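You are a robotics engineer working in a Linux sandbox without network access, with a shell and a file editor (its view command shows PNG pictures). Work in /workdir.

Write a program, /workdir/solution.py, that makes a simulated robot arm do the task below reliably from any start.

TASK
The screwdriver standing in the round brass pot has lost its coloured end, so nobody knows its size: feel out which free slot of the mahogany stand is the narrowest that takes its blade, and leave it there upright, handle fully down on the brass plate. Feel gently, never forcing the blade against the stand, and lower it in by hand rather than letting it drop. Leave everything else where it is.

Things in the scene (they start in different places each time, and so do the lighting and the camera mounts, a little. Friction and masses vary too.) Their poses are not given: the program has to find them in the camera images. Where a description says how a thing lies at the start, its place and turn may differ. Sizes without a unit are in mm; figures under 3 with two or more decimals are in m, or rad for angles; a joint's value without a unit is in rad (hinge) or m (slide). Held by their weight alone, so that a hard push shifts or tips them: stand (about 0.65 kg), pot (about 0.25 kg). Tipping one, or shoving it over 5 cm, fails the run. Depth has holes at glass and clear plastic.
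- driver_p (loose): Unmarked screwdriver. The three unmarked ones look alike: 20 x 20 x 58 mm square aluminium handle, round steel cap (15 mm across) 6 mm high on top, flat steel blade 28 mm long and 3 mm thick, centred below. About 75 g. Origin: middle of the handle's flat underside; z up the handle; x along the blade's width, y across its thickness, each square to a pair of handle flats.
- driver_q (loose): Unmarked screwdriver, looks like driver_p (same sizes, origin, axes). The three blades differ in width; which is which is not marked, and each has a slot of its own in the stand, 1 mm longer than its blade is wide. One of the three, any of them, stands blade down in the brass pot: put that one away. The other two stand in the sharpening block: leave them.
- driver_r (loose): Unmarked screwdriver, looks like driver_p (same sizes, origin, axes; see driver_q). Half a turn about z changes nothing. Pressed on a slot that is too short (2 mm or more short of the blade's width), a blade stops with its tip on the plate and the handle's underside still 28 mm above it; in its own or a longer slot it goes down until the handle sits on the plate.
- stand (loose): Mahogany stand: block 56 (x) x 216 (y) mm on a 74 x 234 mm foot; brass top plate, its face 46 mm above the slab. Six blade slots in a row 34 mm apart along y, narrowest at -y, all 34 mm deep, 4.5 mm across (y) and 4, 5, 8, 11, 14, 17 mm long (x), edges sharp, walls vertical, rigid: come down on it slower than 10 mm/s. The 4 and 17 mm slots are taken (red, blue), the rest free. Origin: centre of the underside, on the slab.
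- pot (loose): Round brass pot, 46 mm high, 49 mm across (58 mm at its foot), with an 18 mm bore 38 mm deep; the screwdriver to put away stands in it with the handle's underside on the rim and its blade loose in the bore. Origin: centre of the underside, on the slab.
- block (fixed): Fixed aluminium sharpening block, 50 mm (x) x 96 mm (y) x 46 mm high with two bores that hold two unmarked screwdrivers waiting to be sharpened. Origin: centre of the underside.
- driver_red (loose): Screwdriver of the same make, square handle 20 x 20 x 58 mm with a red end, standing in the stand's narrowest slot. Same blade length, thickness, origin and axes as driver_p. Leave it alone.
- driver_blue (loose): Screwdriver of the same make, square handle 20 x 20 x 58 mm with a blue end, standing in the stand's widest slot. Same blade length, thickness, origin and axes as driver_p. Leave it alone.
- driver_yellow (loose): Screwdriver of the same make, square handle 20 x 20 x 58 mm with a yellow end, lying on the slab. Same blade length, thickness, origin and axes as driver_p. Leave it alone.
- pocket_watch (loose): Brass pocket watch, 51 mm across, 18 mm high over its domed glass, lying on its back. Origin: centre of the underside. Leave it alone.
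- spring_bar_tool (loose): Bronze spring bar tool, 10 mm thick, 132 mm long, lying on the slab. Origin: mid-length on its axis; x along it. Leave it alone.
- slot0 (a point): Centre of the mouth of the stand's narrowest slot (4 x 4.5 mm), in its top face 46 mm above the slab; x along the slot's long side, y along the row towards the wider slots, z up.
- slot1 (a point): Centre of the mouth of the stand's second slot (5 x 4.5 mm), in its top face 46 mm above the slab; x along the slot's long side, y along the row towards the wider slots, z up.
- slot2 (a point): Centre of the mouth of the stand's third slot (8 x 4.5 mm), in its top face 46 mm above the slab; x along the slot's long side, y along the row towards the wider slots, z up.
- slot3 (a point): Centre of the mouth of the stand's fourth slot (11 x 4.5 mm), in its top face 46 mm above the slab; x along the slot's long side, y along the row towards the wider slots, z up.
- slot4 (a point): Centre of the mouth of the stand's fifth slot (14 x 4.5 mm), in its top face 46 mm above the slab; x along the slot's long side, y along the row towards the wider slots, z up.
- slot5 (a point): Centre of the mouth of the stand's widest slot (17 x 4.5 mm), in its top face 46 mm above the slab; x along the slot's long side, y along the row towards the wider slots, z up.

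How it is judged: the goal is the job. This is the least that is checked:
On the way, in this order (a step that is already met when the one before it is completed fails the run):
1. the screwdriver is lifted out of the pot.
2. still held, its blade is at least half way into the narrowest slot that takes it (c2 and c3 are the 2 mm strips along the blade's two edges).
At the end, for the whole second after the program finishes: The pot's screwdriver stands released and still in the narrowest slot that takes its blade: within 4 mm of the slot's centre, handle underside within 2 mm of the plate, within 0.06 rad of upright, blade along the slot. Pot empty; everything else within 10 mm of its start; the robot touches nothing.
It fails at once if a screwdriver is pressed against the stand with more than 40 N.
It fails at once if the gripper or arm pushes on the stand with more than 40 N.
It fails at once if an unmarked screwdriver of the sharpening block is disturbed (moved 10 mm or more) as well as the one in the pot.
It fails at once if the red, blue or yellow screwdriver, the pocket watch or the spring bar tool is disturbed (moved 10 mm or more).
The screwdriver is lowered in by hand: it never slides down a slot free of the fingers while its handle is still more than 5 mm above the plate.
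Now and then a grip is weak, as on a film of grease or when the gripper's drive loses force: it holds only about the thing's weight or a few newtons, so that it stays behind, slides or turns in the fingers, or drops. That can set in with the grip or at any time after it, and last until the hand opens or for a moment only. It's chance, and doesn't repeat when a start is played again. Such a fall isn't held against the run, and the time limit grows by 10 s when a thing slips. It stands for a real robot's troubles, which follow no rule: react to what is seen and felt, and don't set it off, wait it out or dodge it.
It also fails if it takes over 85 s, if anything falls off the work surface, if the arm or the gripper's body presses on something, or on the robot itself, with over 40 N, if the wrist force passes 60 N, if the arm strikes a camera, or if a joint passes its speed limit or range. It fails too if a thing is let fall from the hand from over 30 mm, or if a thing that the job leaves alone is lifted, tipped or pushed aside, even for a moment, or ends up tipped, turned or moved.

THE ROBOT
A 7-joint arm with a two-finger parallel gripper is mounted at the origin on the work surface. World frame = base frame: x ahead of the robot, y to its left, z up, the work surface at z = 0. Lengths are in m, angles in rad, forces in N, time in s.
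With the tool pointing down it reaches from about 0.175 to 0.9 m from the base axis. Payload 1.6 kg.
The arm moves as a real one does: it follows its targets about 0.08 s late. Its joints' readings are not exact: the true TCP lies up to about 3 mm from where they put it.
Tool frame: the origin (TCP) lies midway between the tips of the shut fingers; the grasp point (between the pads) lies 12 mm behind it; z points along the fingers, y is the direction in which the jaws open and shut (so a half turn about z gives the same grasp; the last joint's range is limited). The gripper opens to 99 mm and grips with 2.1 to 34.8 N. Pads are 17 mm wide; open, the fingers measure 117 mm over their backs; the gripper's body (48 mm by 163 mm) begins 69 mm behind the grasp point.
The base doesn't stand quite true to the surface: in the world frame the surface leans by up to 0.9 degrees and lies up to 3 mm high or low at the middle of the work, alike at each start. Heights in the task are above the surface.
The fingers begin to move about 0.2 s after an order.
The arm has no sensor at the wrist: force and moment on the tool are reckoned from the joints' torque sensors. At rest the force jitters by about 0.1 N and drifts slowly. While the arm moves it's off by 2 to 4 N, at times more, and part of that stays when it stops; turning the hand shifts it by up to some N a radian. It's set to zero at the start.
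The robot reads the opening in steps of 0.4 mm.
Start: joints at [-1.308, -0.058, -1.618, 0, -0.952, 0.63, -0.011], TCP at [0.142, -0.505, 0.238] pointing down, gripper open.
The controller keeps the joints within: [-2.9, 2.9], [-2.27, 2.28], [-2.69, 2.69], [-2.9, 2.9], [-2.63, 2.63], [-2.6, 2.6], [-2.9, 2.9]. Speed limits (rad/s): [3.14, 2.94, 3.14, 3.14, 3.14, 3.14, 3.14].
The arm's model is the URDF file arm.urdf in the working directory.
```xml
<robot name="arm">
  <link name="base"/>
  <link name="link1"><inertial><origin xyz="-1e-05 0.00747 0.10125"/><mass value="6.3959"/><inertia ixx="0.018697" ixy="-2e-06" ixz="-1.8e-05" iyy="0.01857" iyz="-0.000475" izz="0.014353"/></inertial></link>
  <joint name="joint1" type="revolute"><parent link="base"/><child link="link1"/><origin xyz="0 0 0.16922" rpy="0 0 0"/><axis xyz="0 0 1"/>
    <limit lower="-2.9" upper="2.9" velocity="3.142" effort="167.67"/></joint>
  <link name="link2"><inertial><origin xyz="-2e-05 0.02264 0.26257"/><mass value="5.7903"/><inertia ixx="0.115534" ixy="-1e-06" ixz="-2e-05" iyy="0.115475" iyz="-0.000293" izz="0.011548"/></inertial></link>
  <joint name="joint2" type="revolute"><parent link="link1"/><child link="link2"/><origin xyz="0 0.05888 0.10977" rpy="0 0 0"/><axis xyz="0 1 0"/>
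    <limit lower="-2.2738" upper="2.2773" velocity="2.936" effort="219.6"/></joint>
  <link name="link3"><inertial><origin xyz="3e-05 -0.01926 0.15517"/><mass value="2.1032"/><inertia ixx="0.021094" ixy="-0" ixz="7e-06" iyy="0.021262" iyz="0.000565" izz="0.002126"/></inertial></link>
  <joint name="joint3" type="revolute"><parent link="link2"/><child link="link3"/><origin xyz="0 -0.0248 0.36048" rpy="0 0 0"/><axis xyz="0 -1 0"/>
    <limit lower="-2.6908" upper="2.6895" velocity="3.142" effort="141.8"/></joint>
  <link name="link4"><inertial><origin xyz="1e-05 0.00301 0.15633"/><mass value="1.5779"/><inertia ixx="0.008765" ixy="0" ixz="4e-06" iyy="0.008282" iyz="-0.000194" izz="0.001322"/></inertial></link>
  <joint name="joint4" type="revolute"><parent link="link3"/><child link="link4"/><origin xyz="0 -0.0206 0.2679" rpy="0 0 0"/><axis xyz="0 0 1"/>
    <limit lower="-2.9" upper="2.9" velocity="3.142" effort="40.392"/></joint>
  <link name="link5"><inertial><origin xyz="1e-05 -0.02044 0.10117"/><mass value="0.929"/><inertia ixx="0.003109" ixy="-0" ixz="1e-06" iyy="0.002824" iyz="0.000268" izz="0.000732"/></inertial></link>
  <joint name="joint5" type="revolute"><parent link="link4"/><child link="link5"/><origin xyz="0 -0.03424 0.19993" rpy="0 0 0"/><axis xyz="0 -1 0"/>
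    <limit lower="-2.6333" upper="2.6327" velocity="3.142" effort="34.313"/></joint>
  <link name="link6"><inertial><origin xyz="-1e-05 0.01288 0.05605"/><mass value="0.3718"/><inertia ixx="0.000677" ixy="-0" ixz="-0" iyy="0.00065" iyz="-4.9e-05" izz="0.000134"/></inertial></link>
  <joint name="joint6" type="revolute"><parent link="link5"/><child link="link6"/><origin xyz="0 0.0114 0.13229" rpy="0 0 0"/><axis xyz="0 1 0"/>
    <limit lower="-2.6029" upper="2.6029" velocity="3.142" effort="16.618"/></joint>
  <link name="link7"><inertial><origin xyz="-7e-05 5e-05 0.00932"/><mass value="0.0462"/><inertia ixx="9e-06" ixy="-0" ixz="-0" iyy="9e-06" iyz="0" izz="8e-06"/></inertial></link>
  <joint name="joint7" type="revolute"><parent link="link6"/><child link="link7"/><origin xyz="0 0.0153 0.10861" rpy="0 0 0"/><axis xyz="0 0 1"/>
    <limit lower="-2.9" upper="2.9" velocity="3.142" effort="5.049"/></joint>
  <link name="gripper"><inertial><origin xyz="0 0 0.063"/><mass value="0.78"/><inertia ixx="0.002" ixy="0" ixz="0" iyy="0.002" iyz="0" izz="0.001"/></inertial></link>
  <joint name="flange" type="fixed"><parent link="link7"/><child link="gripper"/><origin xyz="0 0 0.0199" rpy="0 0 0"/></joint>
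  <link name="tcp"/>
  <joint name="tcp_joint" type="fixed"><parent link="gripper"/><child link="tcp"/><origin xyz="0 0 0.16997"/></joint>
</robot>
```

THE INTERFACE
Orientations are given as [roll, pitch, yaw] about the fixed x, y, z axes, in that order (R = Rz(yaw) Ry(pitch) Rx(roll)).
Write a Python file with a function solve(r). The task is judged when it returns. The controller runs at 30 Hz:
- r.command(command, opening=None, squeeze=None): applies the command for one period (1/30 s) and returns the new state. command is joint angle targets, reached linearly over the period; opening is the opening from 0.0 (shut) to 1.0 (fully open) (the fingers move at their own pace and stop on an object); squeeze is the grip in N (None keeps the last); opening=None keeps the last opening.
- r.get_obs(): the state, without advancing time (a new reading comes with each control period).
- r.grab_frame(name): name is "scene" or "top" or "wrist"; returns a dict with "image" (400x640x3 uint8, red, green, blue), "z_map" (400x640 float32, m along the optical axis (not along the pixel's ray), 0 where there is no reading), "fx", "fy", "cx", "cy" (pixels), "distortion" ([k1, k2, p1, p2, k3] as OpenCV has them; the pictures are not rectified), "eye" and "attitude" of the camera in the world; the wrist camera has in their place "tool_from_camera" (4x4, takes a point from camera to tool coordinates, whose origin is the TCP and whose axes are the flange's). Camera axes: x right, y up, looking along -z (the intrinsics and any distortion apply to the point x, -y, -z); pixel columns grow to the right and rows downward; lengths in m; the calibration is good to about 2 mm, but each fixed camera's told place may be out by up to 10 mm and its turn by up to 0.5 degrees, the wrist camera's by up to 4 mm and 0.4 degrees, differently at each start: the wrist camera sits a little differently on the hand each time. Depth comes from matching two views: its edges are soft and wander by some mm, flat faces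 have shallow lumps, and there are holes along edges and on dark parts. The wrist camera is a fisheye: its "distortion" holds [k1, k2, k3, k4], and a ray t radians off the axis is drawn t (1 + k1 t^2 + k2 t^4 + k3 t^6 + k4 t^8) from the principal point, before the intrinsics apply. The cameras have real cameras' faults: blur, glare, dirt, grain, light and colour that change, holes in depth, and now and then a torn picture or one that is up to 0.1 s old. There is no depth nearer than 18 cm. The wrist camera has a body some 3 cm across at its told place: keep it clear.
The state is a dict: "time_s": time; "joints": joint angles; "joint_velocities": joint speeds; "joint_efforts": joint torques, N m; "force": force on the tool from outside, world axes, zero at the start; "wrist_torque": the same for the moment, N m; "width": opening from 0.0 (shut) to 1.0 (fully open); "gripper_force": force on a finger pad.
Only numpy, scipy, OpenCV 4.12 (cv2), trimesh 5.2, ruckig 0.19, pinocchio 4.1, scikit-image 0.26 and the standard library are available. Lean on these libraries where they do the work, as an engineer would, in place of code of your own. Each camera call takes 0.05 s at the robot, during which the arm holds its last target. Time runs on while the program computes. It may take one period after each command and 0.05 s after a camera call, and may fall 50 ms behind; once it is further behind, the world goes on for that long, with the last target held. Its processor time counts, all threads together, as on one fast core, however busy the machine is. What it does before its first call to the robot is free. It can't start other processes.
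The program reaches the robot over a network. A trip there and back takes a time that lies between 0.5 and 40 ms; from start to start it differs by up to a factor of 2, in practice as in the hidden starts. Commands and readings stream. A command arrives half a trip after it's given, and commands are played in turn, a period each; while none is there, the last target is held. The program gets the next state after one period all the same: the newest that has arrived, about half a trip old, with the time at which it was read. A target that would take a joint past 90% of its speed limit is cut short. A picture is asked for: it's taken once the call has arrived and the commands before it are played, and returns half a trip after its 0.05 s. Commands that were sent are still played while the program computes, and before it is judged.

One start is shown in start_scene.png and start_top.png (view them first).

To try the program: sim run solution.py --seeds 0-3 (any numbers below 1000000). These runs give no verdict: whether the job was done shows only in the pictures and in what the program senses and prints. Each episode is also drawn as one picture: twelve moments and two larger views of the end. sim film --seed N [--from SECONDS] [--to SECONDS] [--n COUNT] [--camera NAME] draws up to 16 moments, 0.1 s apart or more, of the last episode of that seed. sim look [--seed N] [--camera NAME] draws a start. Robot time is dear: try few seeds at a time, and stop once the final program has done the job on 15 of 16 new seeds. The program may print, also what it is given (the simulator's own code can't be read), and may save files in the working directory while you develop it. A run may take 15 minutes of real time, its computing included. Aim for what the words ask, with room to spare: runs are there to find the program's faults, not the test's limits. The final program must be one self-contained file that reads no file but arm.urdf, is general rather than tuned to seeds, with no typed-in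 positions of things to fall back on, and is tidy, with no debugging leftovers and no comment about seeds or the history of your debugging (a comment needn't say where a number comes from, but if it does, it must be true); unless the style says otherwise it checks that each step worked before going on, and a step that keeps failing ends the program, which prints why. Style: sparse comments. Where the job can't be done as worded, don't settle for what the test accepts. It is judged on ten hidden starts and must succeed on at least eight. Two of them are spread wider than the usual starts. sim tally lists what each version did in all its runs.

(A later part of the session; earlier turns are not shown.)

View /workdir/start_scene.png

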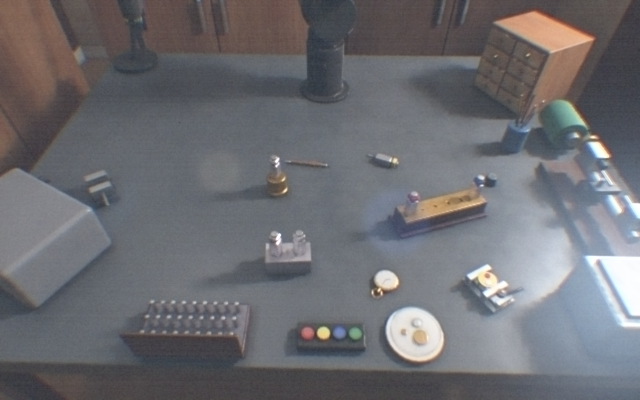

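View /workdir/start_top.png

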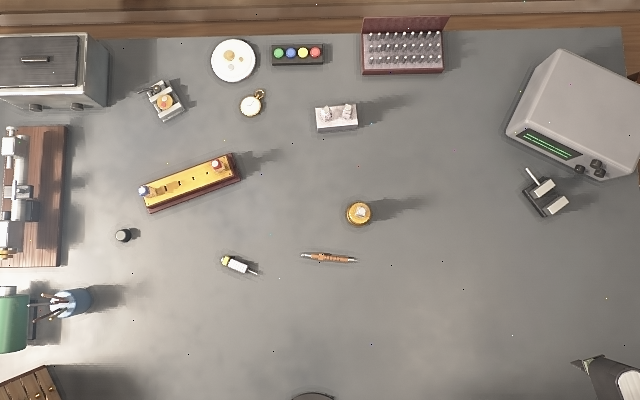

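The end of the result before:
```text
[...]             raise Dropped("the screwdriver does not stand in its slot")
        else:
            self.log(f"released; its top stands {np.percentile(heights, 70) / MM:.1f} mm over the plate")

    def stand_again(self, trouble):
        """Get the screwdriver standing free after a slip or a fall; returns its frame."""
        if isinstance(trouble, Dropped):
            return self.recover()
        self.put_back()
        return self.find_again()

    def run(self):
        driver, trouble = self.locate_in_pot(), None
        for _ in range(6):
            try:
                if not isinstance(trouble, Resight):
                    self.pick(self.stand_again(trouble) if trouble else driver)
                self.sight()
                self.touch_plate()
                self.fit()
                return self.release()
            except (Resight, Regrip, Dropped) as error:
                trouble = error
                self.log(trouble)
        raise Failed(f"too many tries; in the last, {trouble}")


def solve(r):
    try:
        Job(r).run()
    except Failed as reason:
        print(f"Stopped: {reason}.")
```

```bash
cd /workdir && md5sum solution.py && sim run solution.py --seeds 100-103
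```

```text
985588301b56843542b91ee3981f16c9  solution.py
seed 100: ran (44.79 s, 0.33 s of it while the program computed)
  peaks (forces smoothed over 0.04 s; joint_speed as a share of its limit): {'wrist_N': 5.1, 'joint_speed': 0.7}
  printed:
      8.2 s  lifted; the blade looks 3.8 mm wide
     16.1 s  lifted; the blade looks 10.3 mm wide
     28.8 s  the 5 mm slot refuses the blade
     32.6 s  the 8 mm slot refuses the blade
     37.8 s  the 11 mm slot takes the blade
     43.5 s  released; its top stands 64.6 mm over the plate
seed 101: ran (37.26 s, 0.34 s of it while the program computed)
  peaks (forces smoothed over 0.04 s; joint_speed as a share of its limit): {'wrist_N': 3.03, 'joint_speed': 0.7}
  printed:
      8.2 s  lifted; the blade looks 10.4 mm wide
     21.3 s  the 5 mm slot refuses the blade
     25.1 s  the 8 mm slot refuses the blade
     30.3 s  the 11 mm slot takes the blade
     36.0 s  released; its top stands 63.7 mm over the plate
seed 102: ran (44.09 s, 0.33 s of it while the program computed)
  peaks (forces smoothed over 0.04 s; joint_speed as a share of its limit): {'wrist_N': 6.87, 'joint_speed': 0.7}
  printed:
      7.8 s  lifted; the blade looks 3.3 mm wide
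     15.8 s  lifted; the blade looks 10.3 mm wide
     28.1 s  the 5 mm slot refuses the blade
     31.9 s  the 8 mm slot refuses the blade
     37.1 s  the 11 mm slot takes the blade
     42.8 s  released; its top stands 63.9 mm over the plate
seed 103: ran (47.79 s, 0.31 s of it while the program computed)
  peaks (forces smoothed over 0.04 s; joint_speed as a share of its limit): {'wrist_N': 6.45, 'joint_speed': 0.71}
  printed:
      7.9 s  lifted; the blade looks 3.5 mm wide
     15.8 s  lifted; the blade looks 10.2 mm wide
     20.0 s  the screwdriver slipped between two looks
     31.9 s  the 5 mm slot refuses the blade
     35.7 s  the 8 mm slot refuses the blade
     40.9 s  the 11 mm slot takes the blade
     46.5 s  released; its top stands 65.1 mm over the plate
seed 100 drawn, picture: /workdir/pics/film_63_100.png
seed 101 drawn, picture: /workdir/pics/film_63_101.png
seed 102 drawn, picture: /workdir/pics/film_63_102.png
seed 103 drawn, picture: /workdir/pics/film_63_103.png
4 run
```

View /workdir/pics/film_63_103.png

View /workdir/pics/film_63_100.png

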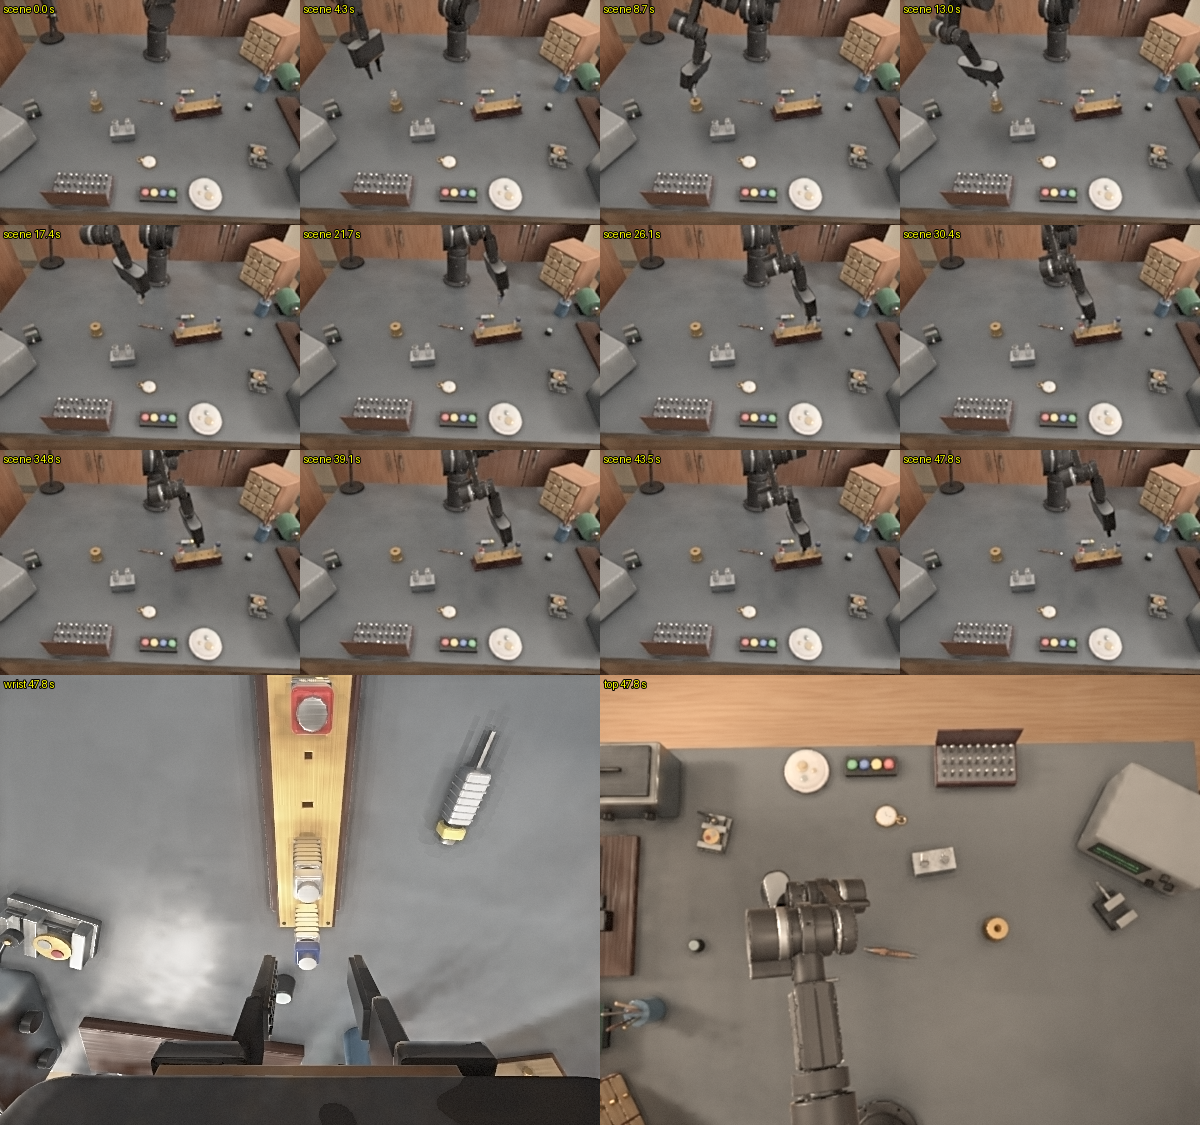

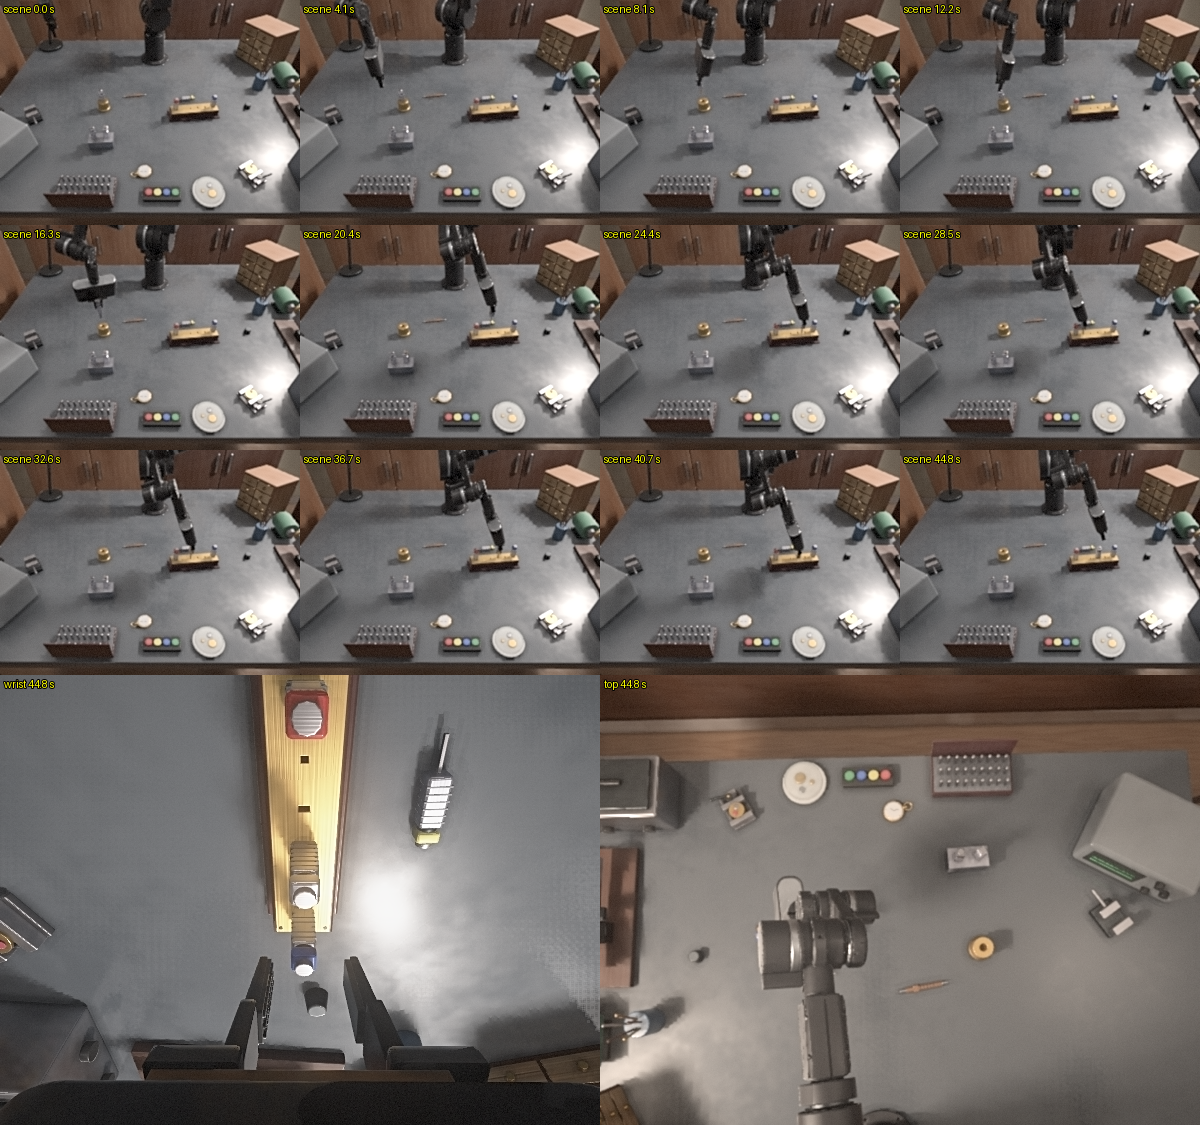

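```bash
cd /workdir && sim run solution.py --seeds 20104-20107
```

```text
seed 20104: ran (36.58 s, 0.28 s of it while the program computed)
  peaks (forces smoothed over 0.04 s; joint_speed as a share of its limit): {'wrist_N': 3.23, 'joint_speed': 0.72}
  printed:
      8.0 s  lifted; the blade looks 10.5 mm wide
     20.6 s  the 5 mm slot refuses the blade
     24.4 s  the 8 mm slot refuses the blade
     29.7 s  the 11 mm slot takes the blade
     35.3 s  released; its top stands 64.0 mm over the plate
seed 20105: ran (36.27 s, 0.28 s of it while the program computed)
  peaks (forces smoothed over 0.04 s; joint_speed as a share of its limit): {'wrist_N': 3.76, 'joint_speed': 0.71}
  printed:
      7.7 s  lifted; the blade looks 10.3 mm wide
     20.4 s  the 5 mm slot refuses the blade
     24.1 s  the 8 mm slot refuses the blade
     29.3 s  the 11 mm slot takes the blade
     35.0 s  released; its top stands 63.7 mm over the plate
seed 20106: ran (36.22 s, 0.37 s of it while the program computed)
  peaks (forces smoothed over 0.04 s; joint_speed as a share of its limit): {'wrist_N': 2.59, 'joint_speed': 0.7}
  printed:
      7.5 s  lifted; the blade looks 10.3 mm wide
     20.3 s  the 5 mm slot refuses the blade
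     24.1 s  the 8 mm slot refuses the blade
     29.3 s  the 11 mm slot takes the blade
     34.9 s  released; its top stands 64.0 mm over the plate
seed 20107: ran (36.31 s, 0.26 s of it while the program computed)
  peaks (forces smoothed over 0.04 s; joint_speed as a share of its limit): {'wrist_N': 3.63, 'joint_speed': 0.69}
  printed:
      7.6 s  lifted; the blade looks 10.3 mm wide
     20.2 s  the 5 mm slot refuses the blade
     24.1 s  the 8 mm slot refuses the blade
     29.3 s  the 11 mm slot takes the blade
     35.0 s  released; its top stands 63.5 mm over the plate
seed 20104 drawn, picture: /workdir/pics/film_67_20104.png
seed 20105 drawn, picture: /workdir/pics/film_67_20105.png
seed 20106 drawn, picture: /workdir/pics/film_67_20106.png
seed 20107 drawn, picture: /workdir/pics/film_67_20107.png
4 run
```

```bash
cd /workdir && sim run solution.py --seeds 555108-555111
```

```text
seed 555108: ran (35.83 s, 0.31 s of it while the program computed)
  peaks (forces smoothed over 0.04 s; joint_speed as a share of its limit): {'wrist_N': 2.7, 'joint_speed': 0.7}
  printed:
      7.7 s  lifted; the blade looks 9.7 mm wide
     19.9 s  the 5 mm slot refuses the blade
     23.7 s  the 8 mm slot refuses the blade
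     28.9 s  the 11 mm slot takes the blade
     34.5 s  released; its top stands 63.4 mm over the plate
seed 555109: ran (37.21 s, 0.36 s of it while the program computed)
  peaks (forces smoothed over 0.04 s; joint_speed as a share of its limit): {'wrist_N': 3.91, 'joint_speed': 0.69}
  printed:
      8.2 s  lifted; the blade looks 10.3 mm wide
     21.2 s  the 5 mm slot refuses the blade
     25.1 s  the 8 mm slot refuses the blade
     30.3 s  the 11 mm slot takes the blade
     35.9 s  released; its top stands 63.9 mm over the plate
seed 555110: ran (43.93 s, 0.29 s of it while the program computed)
  peaks (forces smoothed over 0.04 s; joint_speed as a share of its limit): {'wrist_N': 8.36, 'joint_speed': 0.69}
  printed:
      8.1 s  lifted; the blade looks 2.8 mm wide
     15.3 s  lifted; the blade looks 10.2 mm wide
     27.9 s  the 5 mm slot refuses the blade
     31.7 s  the 8 mm slot refuses the blade
     37.0 s  the 11 mm slot takes the blade
     42.6 s  released; its top stands 63.9 mm over the plate
seed 555111: ran (37.57 s, 0.37 s of it while the program computed)
  peaks (forces smoothed over 0.04 s; joint_speed as a share of its limit): {'wrist_N': 3.21, 'joint_speed': 0.7}
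  printed:
      8.2 s  lifted; the blade looks 10.5 mm wide
     21.6 s  the 5 mm slot refuses the blade
     25.4 s  the 8 mm slot refuses the blade
     30.6 s  the 11 mm slot takes the blade
     36.3 s  released; its top stands 65.3 mm over the plate
seed 555108 drawn, picture: /workdir/pics/film_71_555108.png
seed 555109 drawn, picture: /workdir/pics/film_71_555109.png
seed 555110 drawn, picture: /workdir/pics/film_71_555110.png
seed 555111 drawn, picture: /workdir/pics/film_71_555111.png
4 run
```

```bash
cd /workdir && sim run solution.py --seeds 987112-987115; md5sum solution.py; sim tally | tail -4
```

```text
seed 987112: ran (43.93 s, 0.29 s of it while the program computed)
  peaks (forces smoothed over 0.04 s; joint_speed as a share of its limit): {'wrist_N': 5.79, 'joint_speed': 0.7}
  printed:
      7.9 s  lifted; the blade looks 3.7 mm wide
     15.8 s  lifted; the blade looks 10.3 mm wide
     27.9 s  the 5 mm slot refuses the blade
     31.8 s  the 8 mm slot refuses the blade
     37.0 s  the 11 mm slot takes the blade
     42.6 s  released; its top stands 63.5 mm over the plate
seed 987113: ran (44.47 s, 0.28 s of it while the program computed)
  peaks (forces smoothed over 0.04 s; joint_speed as a share of its limit): {'wrist_N': 6.63, 'joint_speed': 0.71}
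  printed:
      7.9 s  lifted; the blade looks 3.7 mm wide
     15.8 s  lifted; the blade looks 10.3 mm wide
     28.5 s  the 5 mm slot refuses the blade
     32.3 s  the 8 mm slot refuses the blade
     37.5 s  the 11 mm slot takes the blade
     43.2 s  released; its top stands 65.1 mm over the plate
seed 987114: ran (44.63 s, 0.38 s of it while the program computed)
  peaks (forces smoothed over 0.04 s; joint_speed as a share of its limit): {'wrist_N': 7.09, 'joint_speed': 0.7}
  printed:
      8.0 s  lifted; the blade looks 3.5 mm wide
     15.9 s  lifted; the blade looks 10.1 mm wide
     28.7 s  the 5 mm slot refuses the blade
     32.5 s  the 8 mm slot refuses the blade
     37.7 s  the 11 mm slot takes the blade
     43.3 s  released; its top stands 64.1 mm over the plate
seed 987115: ran (44.98 s, 0.28 s of it while the program computed)
  peaks (forces smoothed over 0.04 s; joint_speed as a share of its limit): {'wrist_N': 5.04, 'joint_speed': 0.7}
  printed:
      8.1 s  lifted; the blade looks 3.7 mm wide
     16.0 s  lifted; the blade looks 10.5 mm wide
     28.9 s  the 5 mm slot refuses the blade
     32.8 s  the 8 mm slot refuses the blade
     38.0 s  the 11 mm slot takes the blade
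     43.7 s  released; its top stands 64.6 mm over the plate
seed 987112 drawn, picture: /workdir/pics/film_75_987112.png
seed 987113 drawn, picture: /workdir/pics/film_75_987113.png
seed 987114 drawn, picture: /workdir/pics/film_75_987114.png
seed 987115 drawn, picture: /workdir/pics/film_75_987115.png
4 run
985588301b56843542b91ee3981f16c9  solution.py
version 13, dev/run.py: 4 runs, on seeds 9-11,13; peak wrist force 6 N, highest fall 117 mm, largest shift of a thing to be left alone 0 mm
version 14, dev/run.py: 3 runs, on seeds 9,11,13; peak wrist force 20 N, highest fall 114 mm, largest shift of a thing to be left alone 0 mm
version 15, dev/run.py: 2 runs, on seeds 2,11; peak wrist force 10 N, highest fall 110 mm, largest shift of a thing to be left alone 0 mm
version 16, solution.py as it stands: 16 runs, on seeds 100-103,20104-20107,555108-555111,987112-987115; peak wrist force 8 N, highest fall 0 mm, largest shift of a thing to be left alone 0 mm
```

```bash
cd /workdir && python -c "
import cv2,glob,numpy as np
seeds=[100,101,102,103,20104,20105,20106,20107,555108,555109,555110,555111,987112,987113,987114,987115]
t=[];u=[]
for s in seeds:
    im=cv2.imread(sorted(glob.glob(f'pics/film_*_{s}.png'))[-1])
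    c=im[675:1025,210:410].copy(); cv2.putText(c,str(s),(2,340),0,.6,(0,255,255),2); t.append(c)
    d=cv2.resize(im[450:675,900:1200],(400,300)); cv2.putText(d,str(s),(2,290),0,.6,(0,255,255),2); u.append(d)
cv2.imwrite('dev/ends.png',np.vstack([np.hstack(t[:8]),np.hstack(t[8:])]))
cv2.imwrite('dev/ends2.png',np.vstack([np.hstack(u[i:i+4]) for i in range(0,16,4)]))
"
```

View /workdir/dev/ends.png

View /workdir/dev/ends2.png

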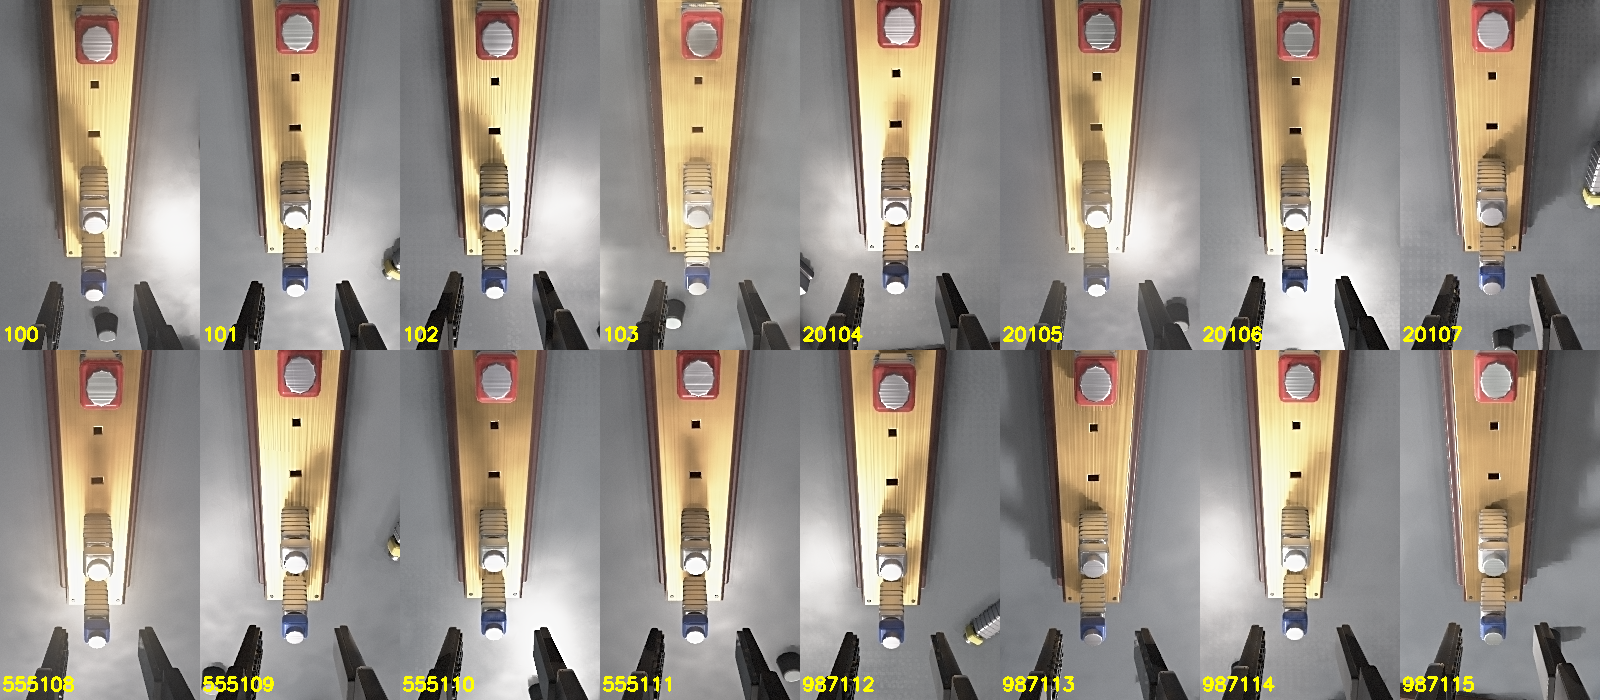

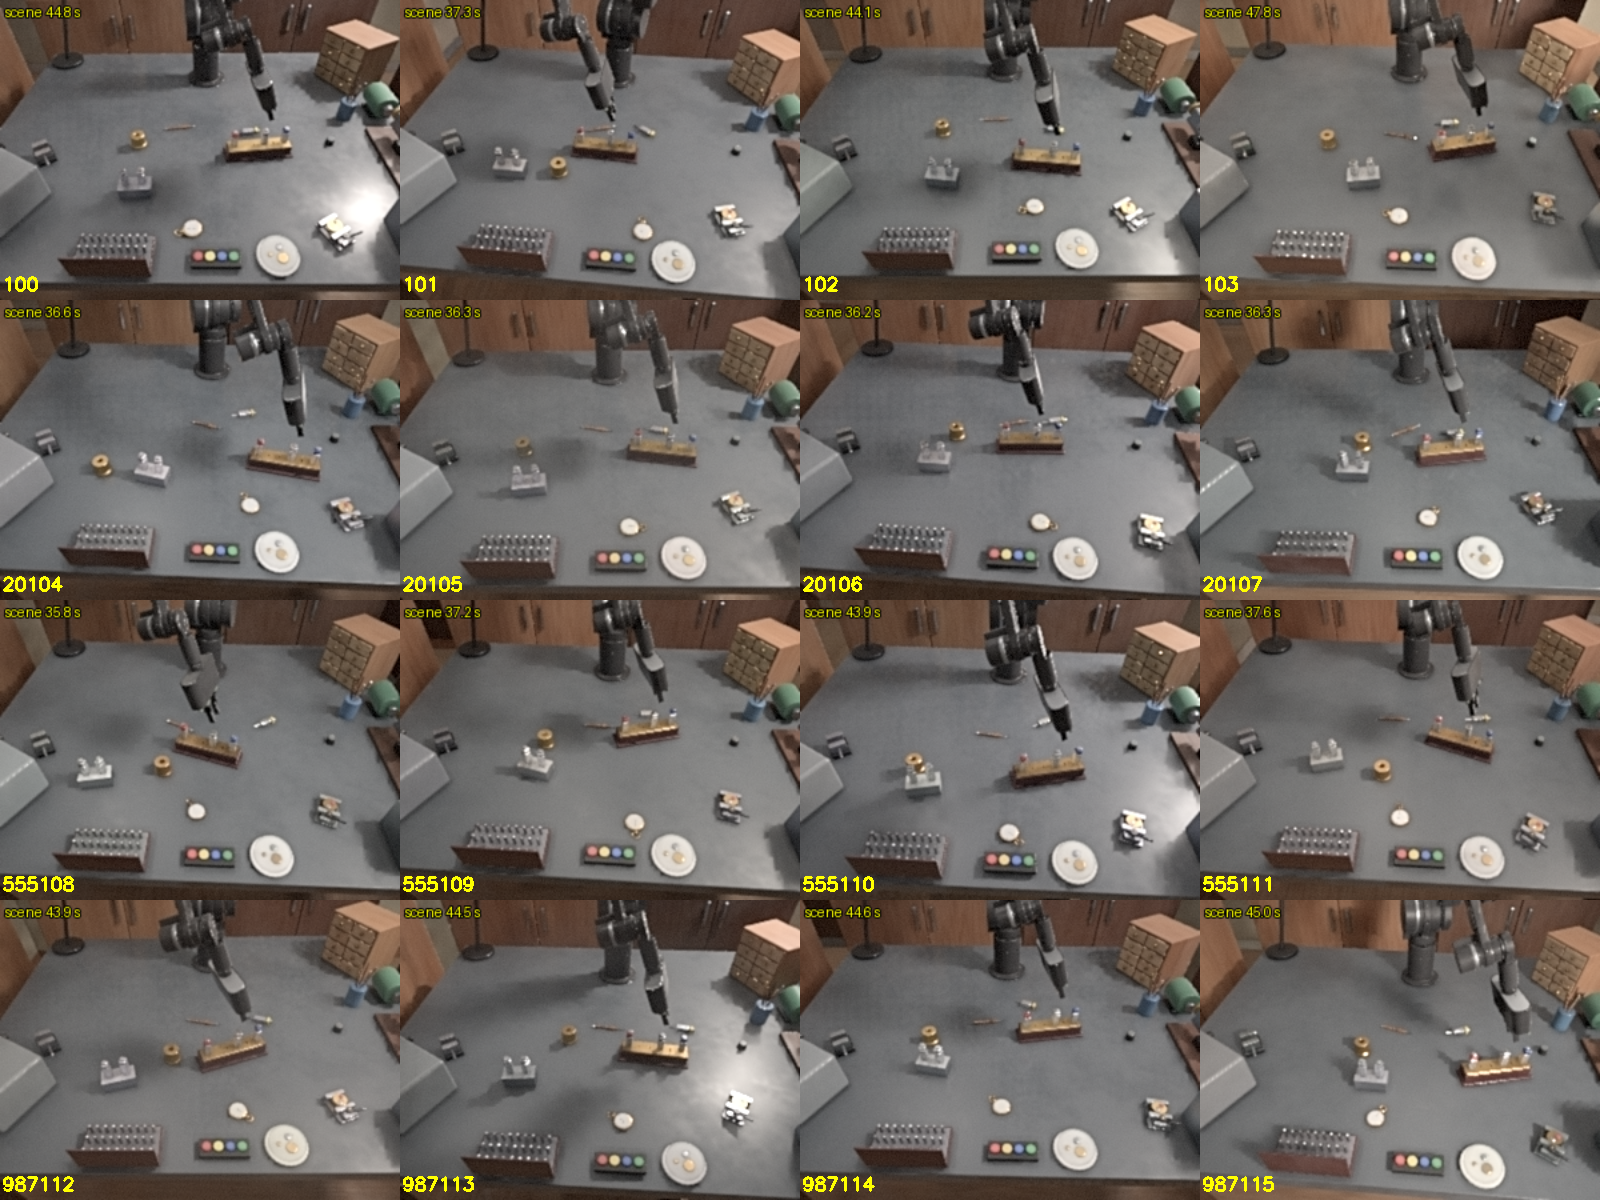

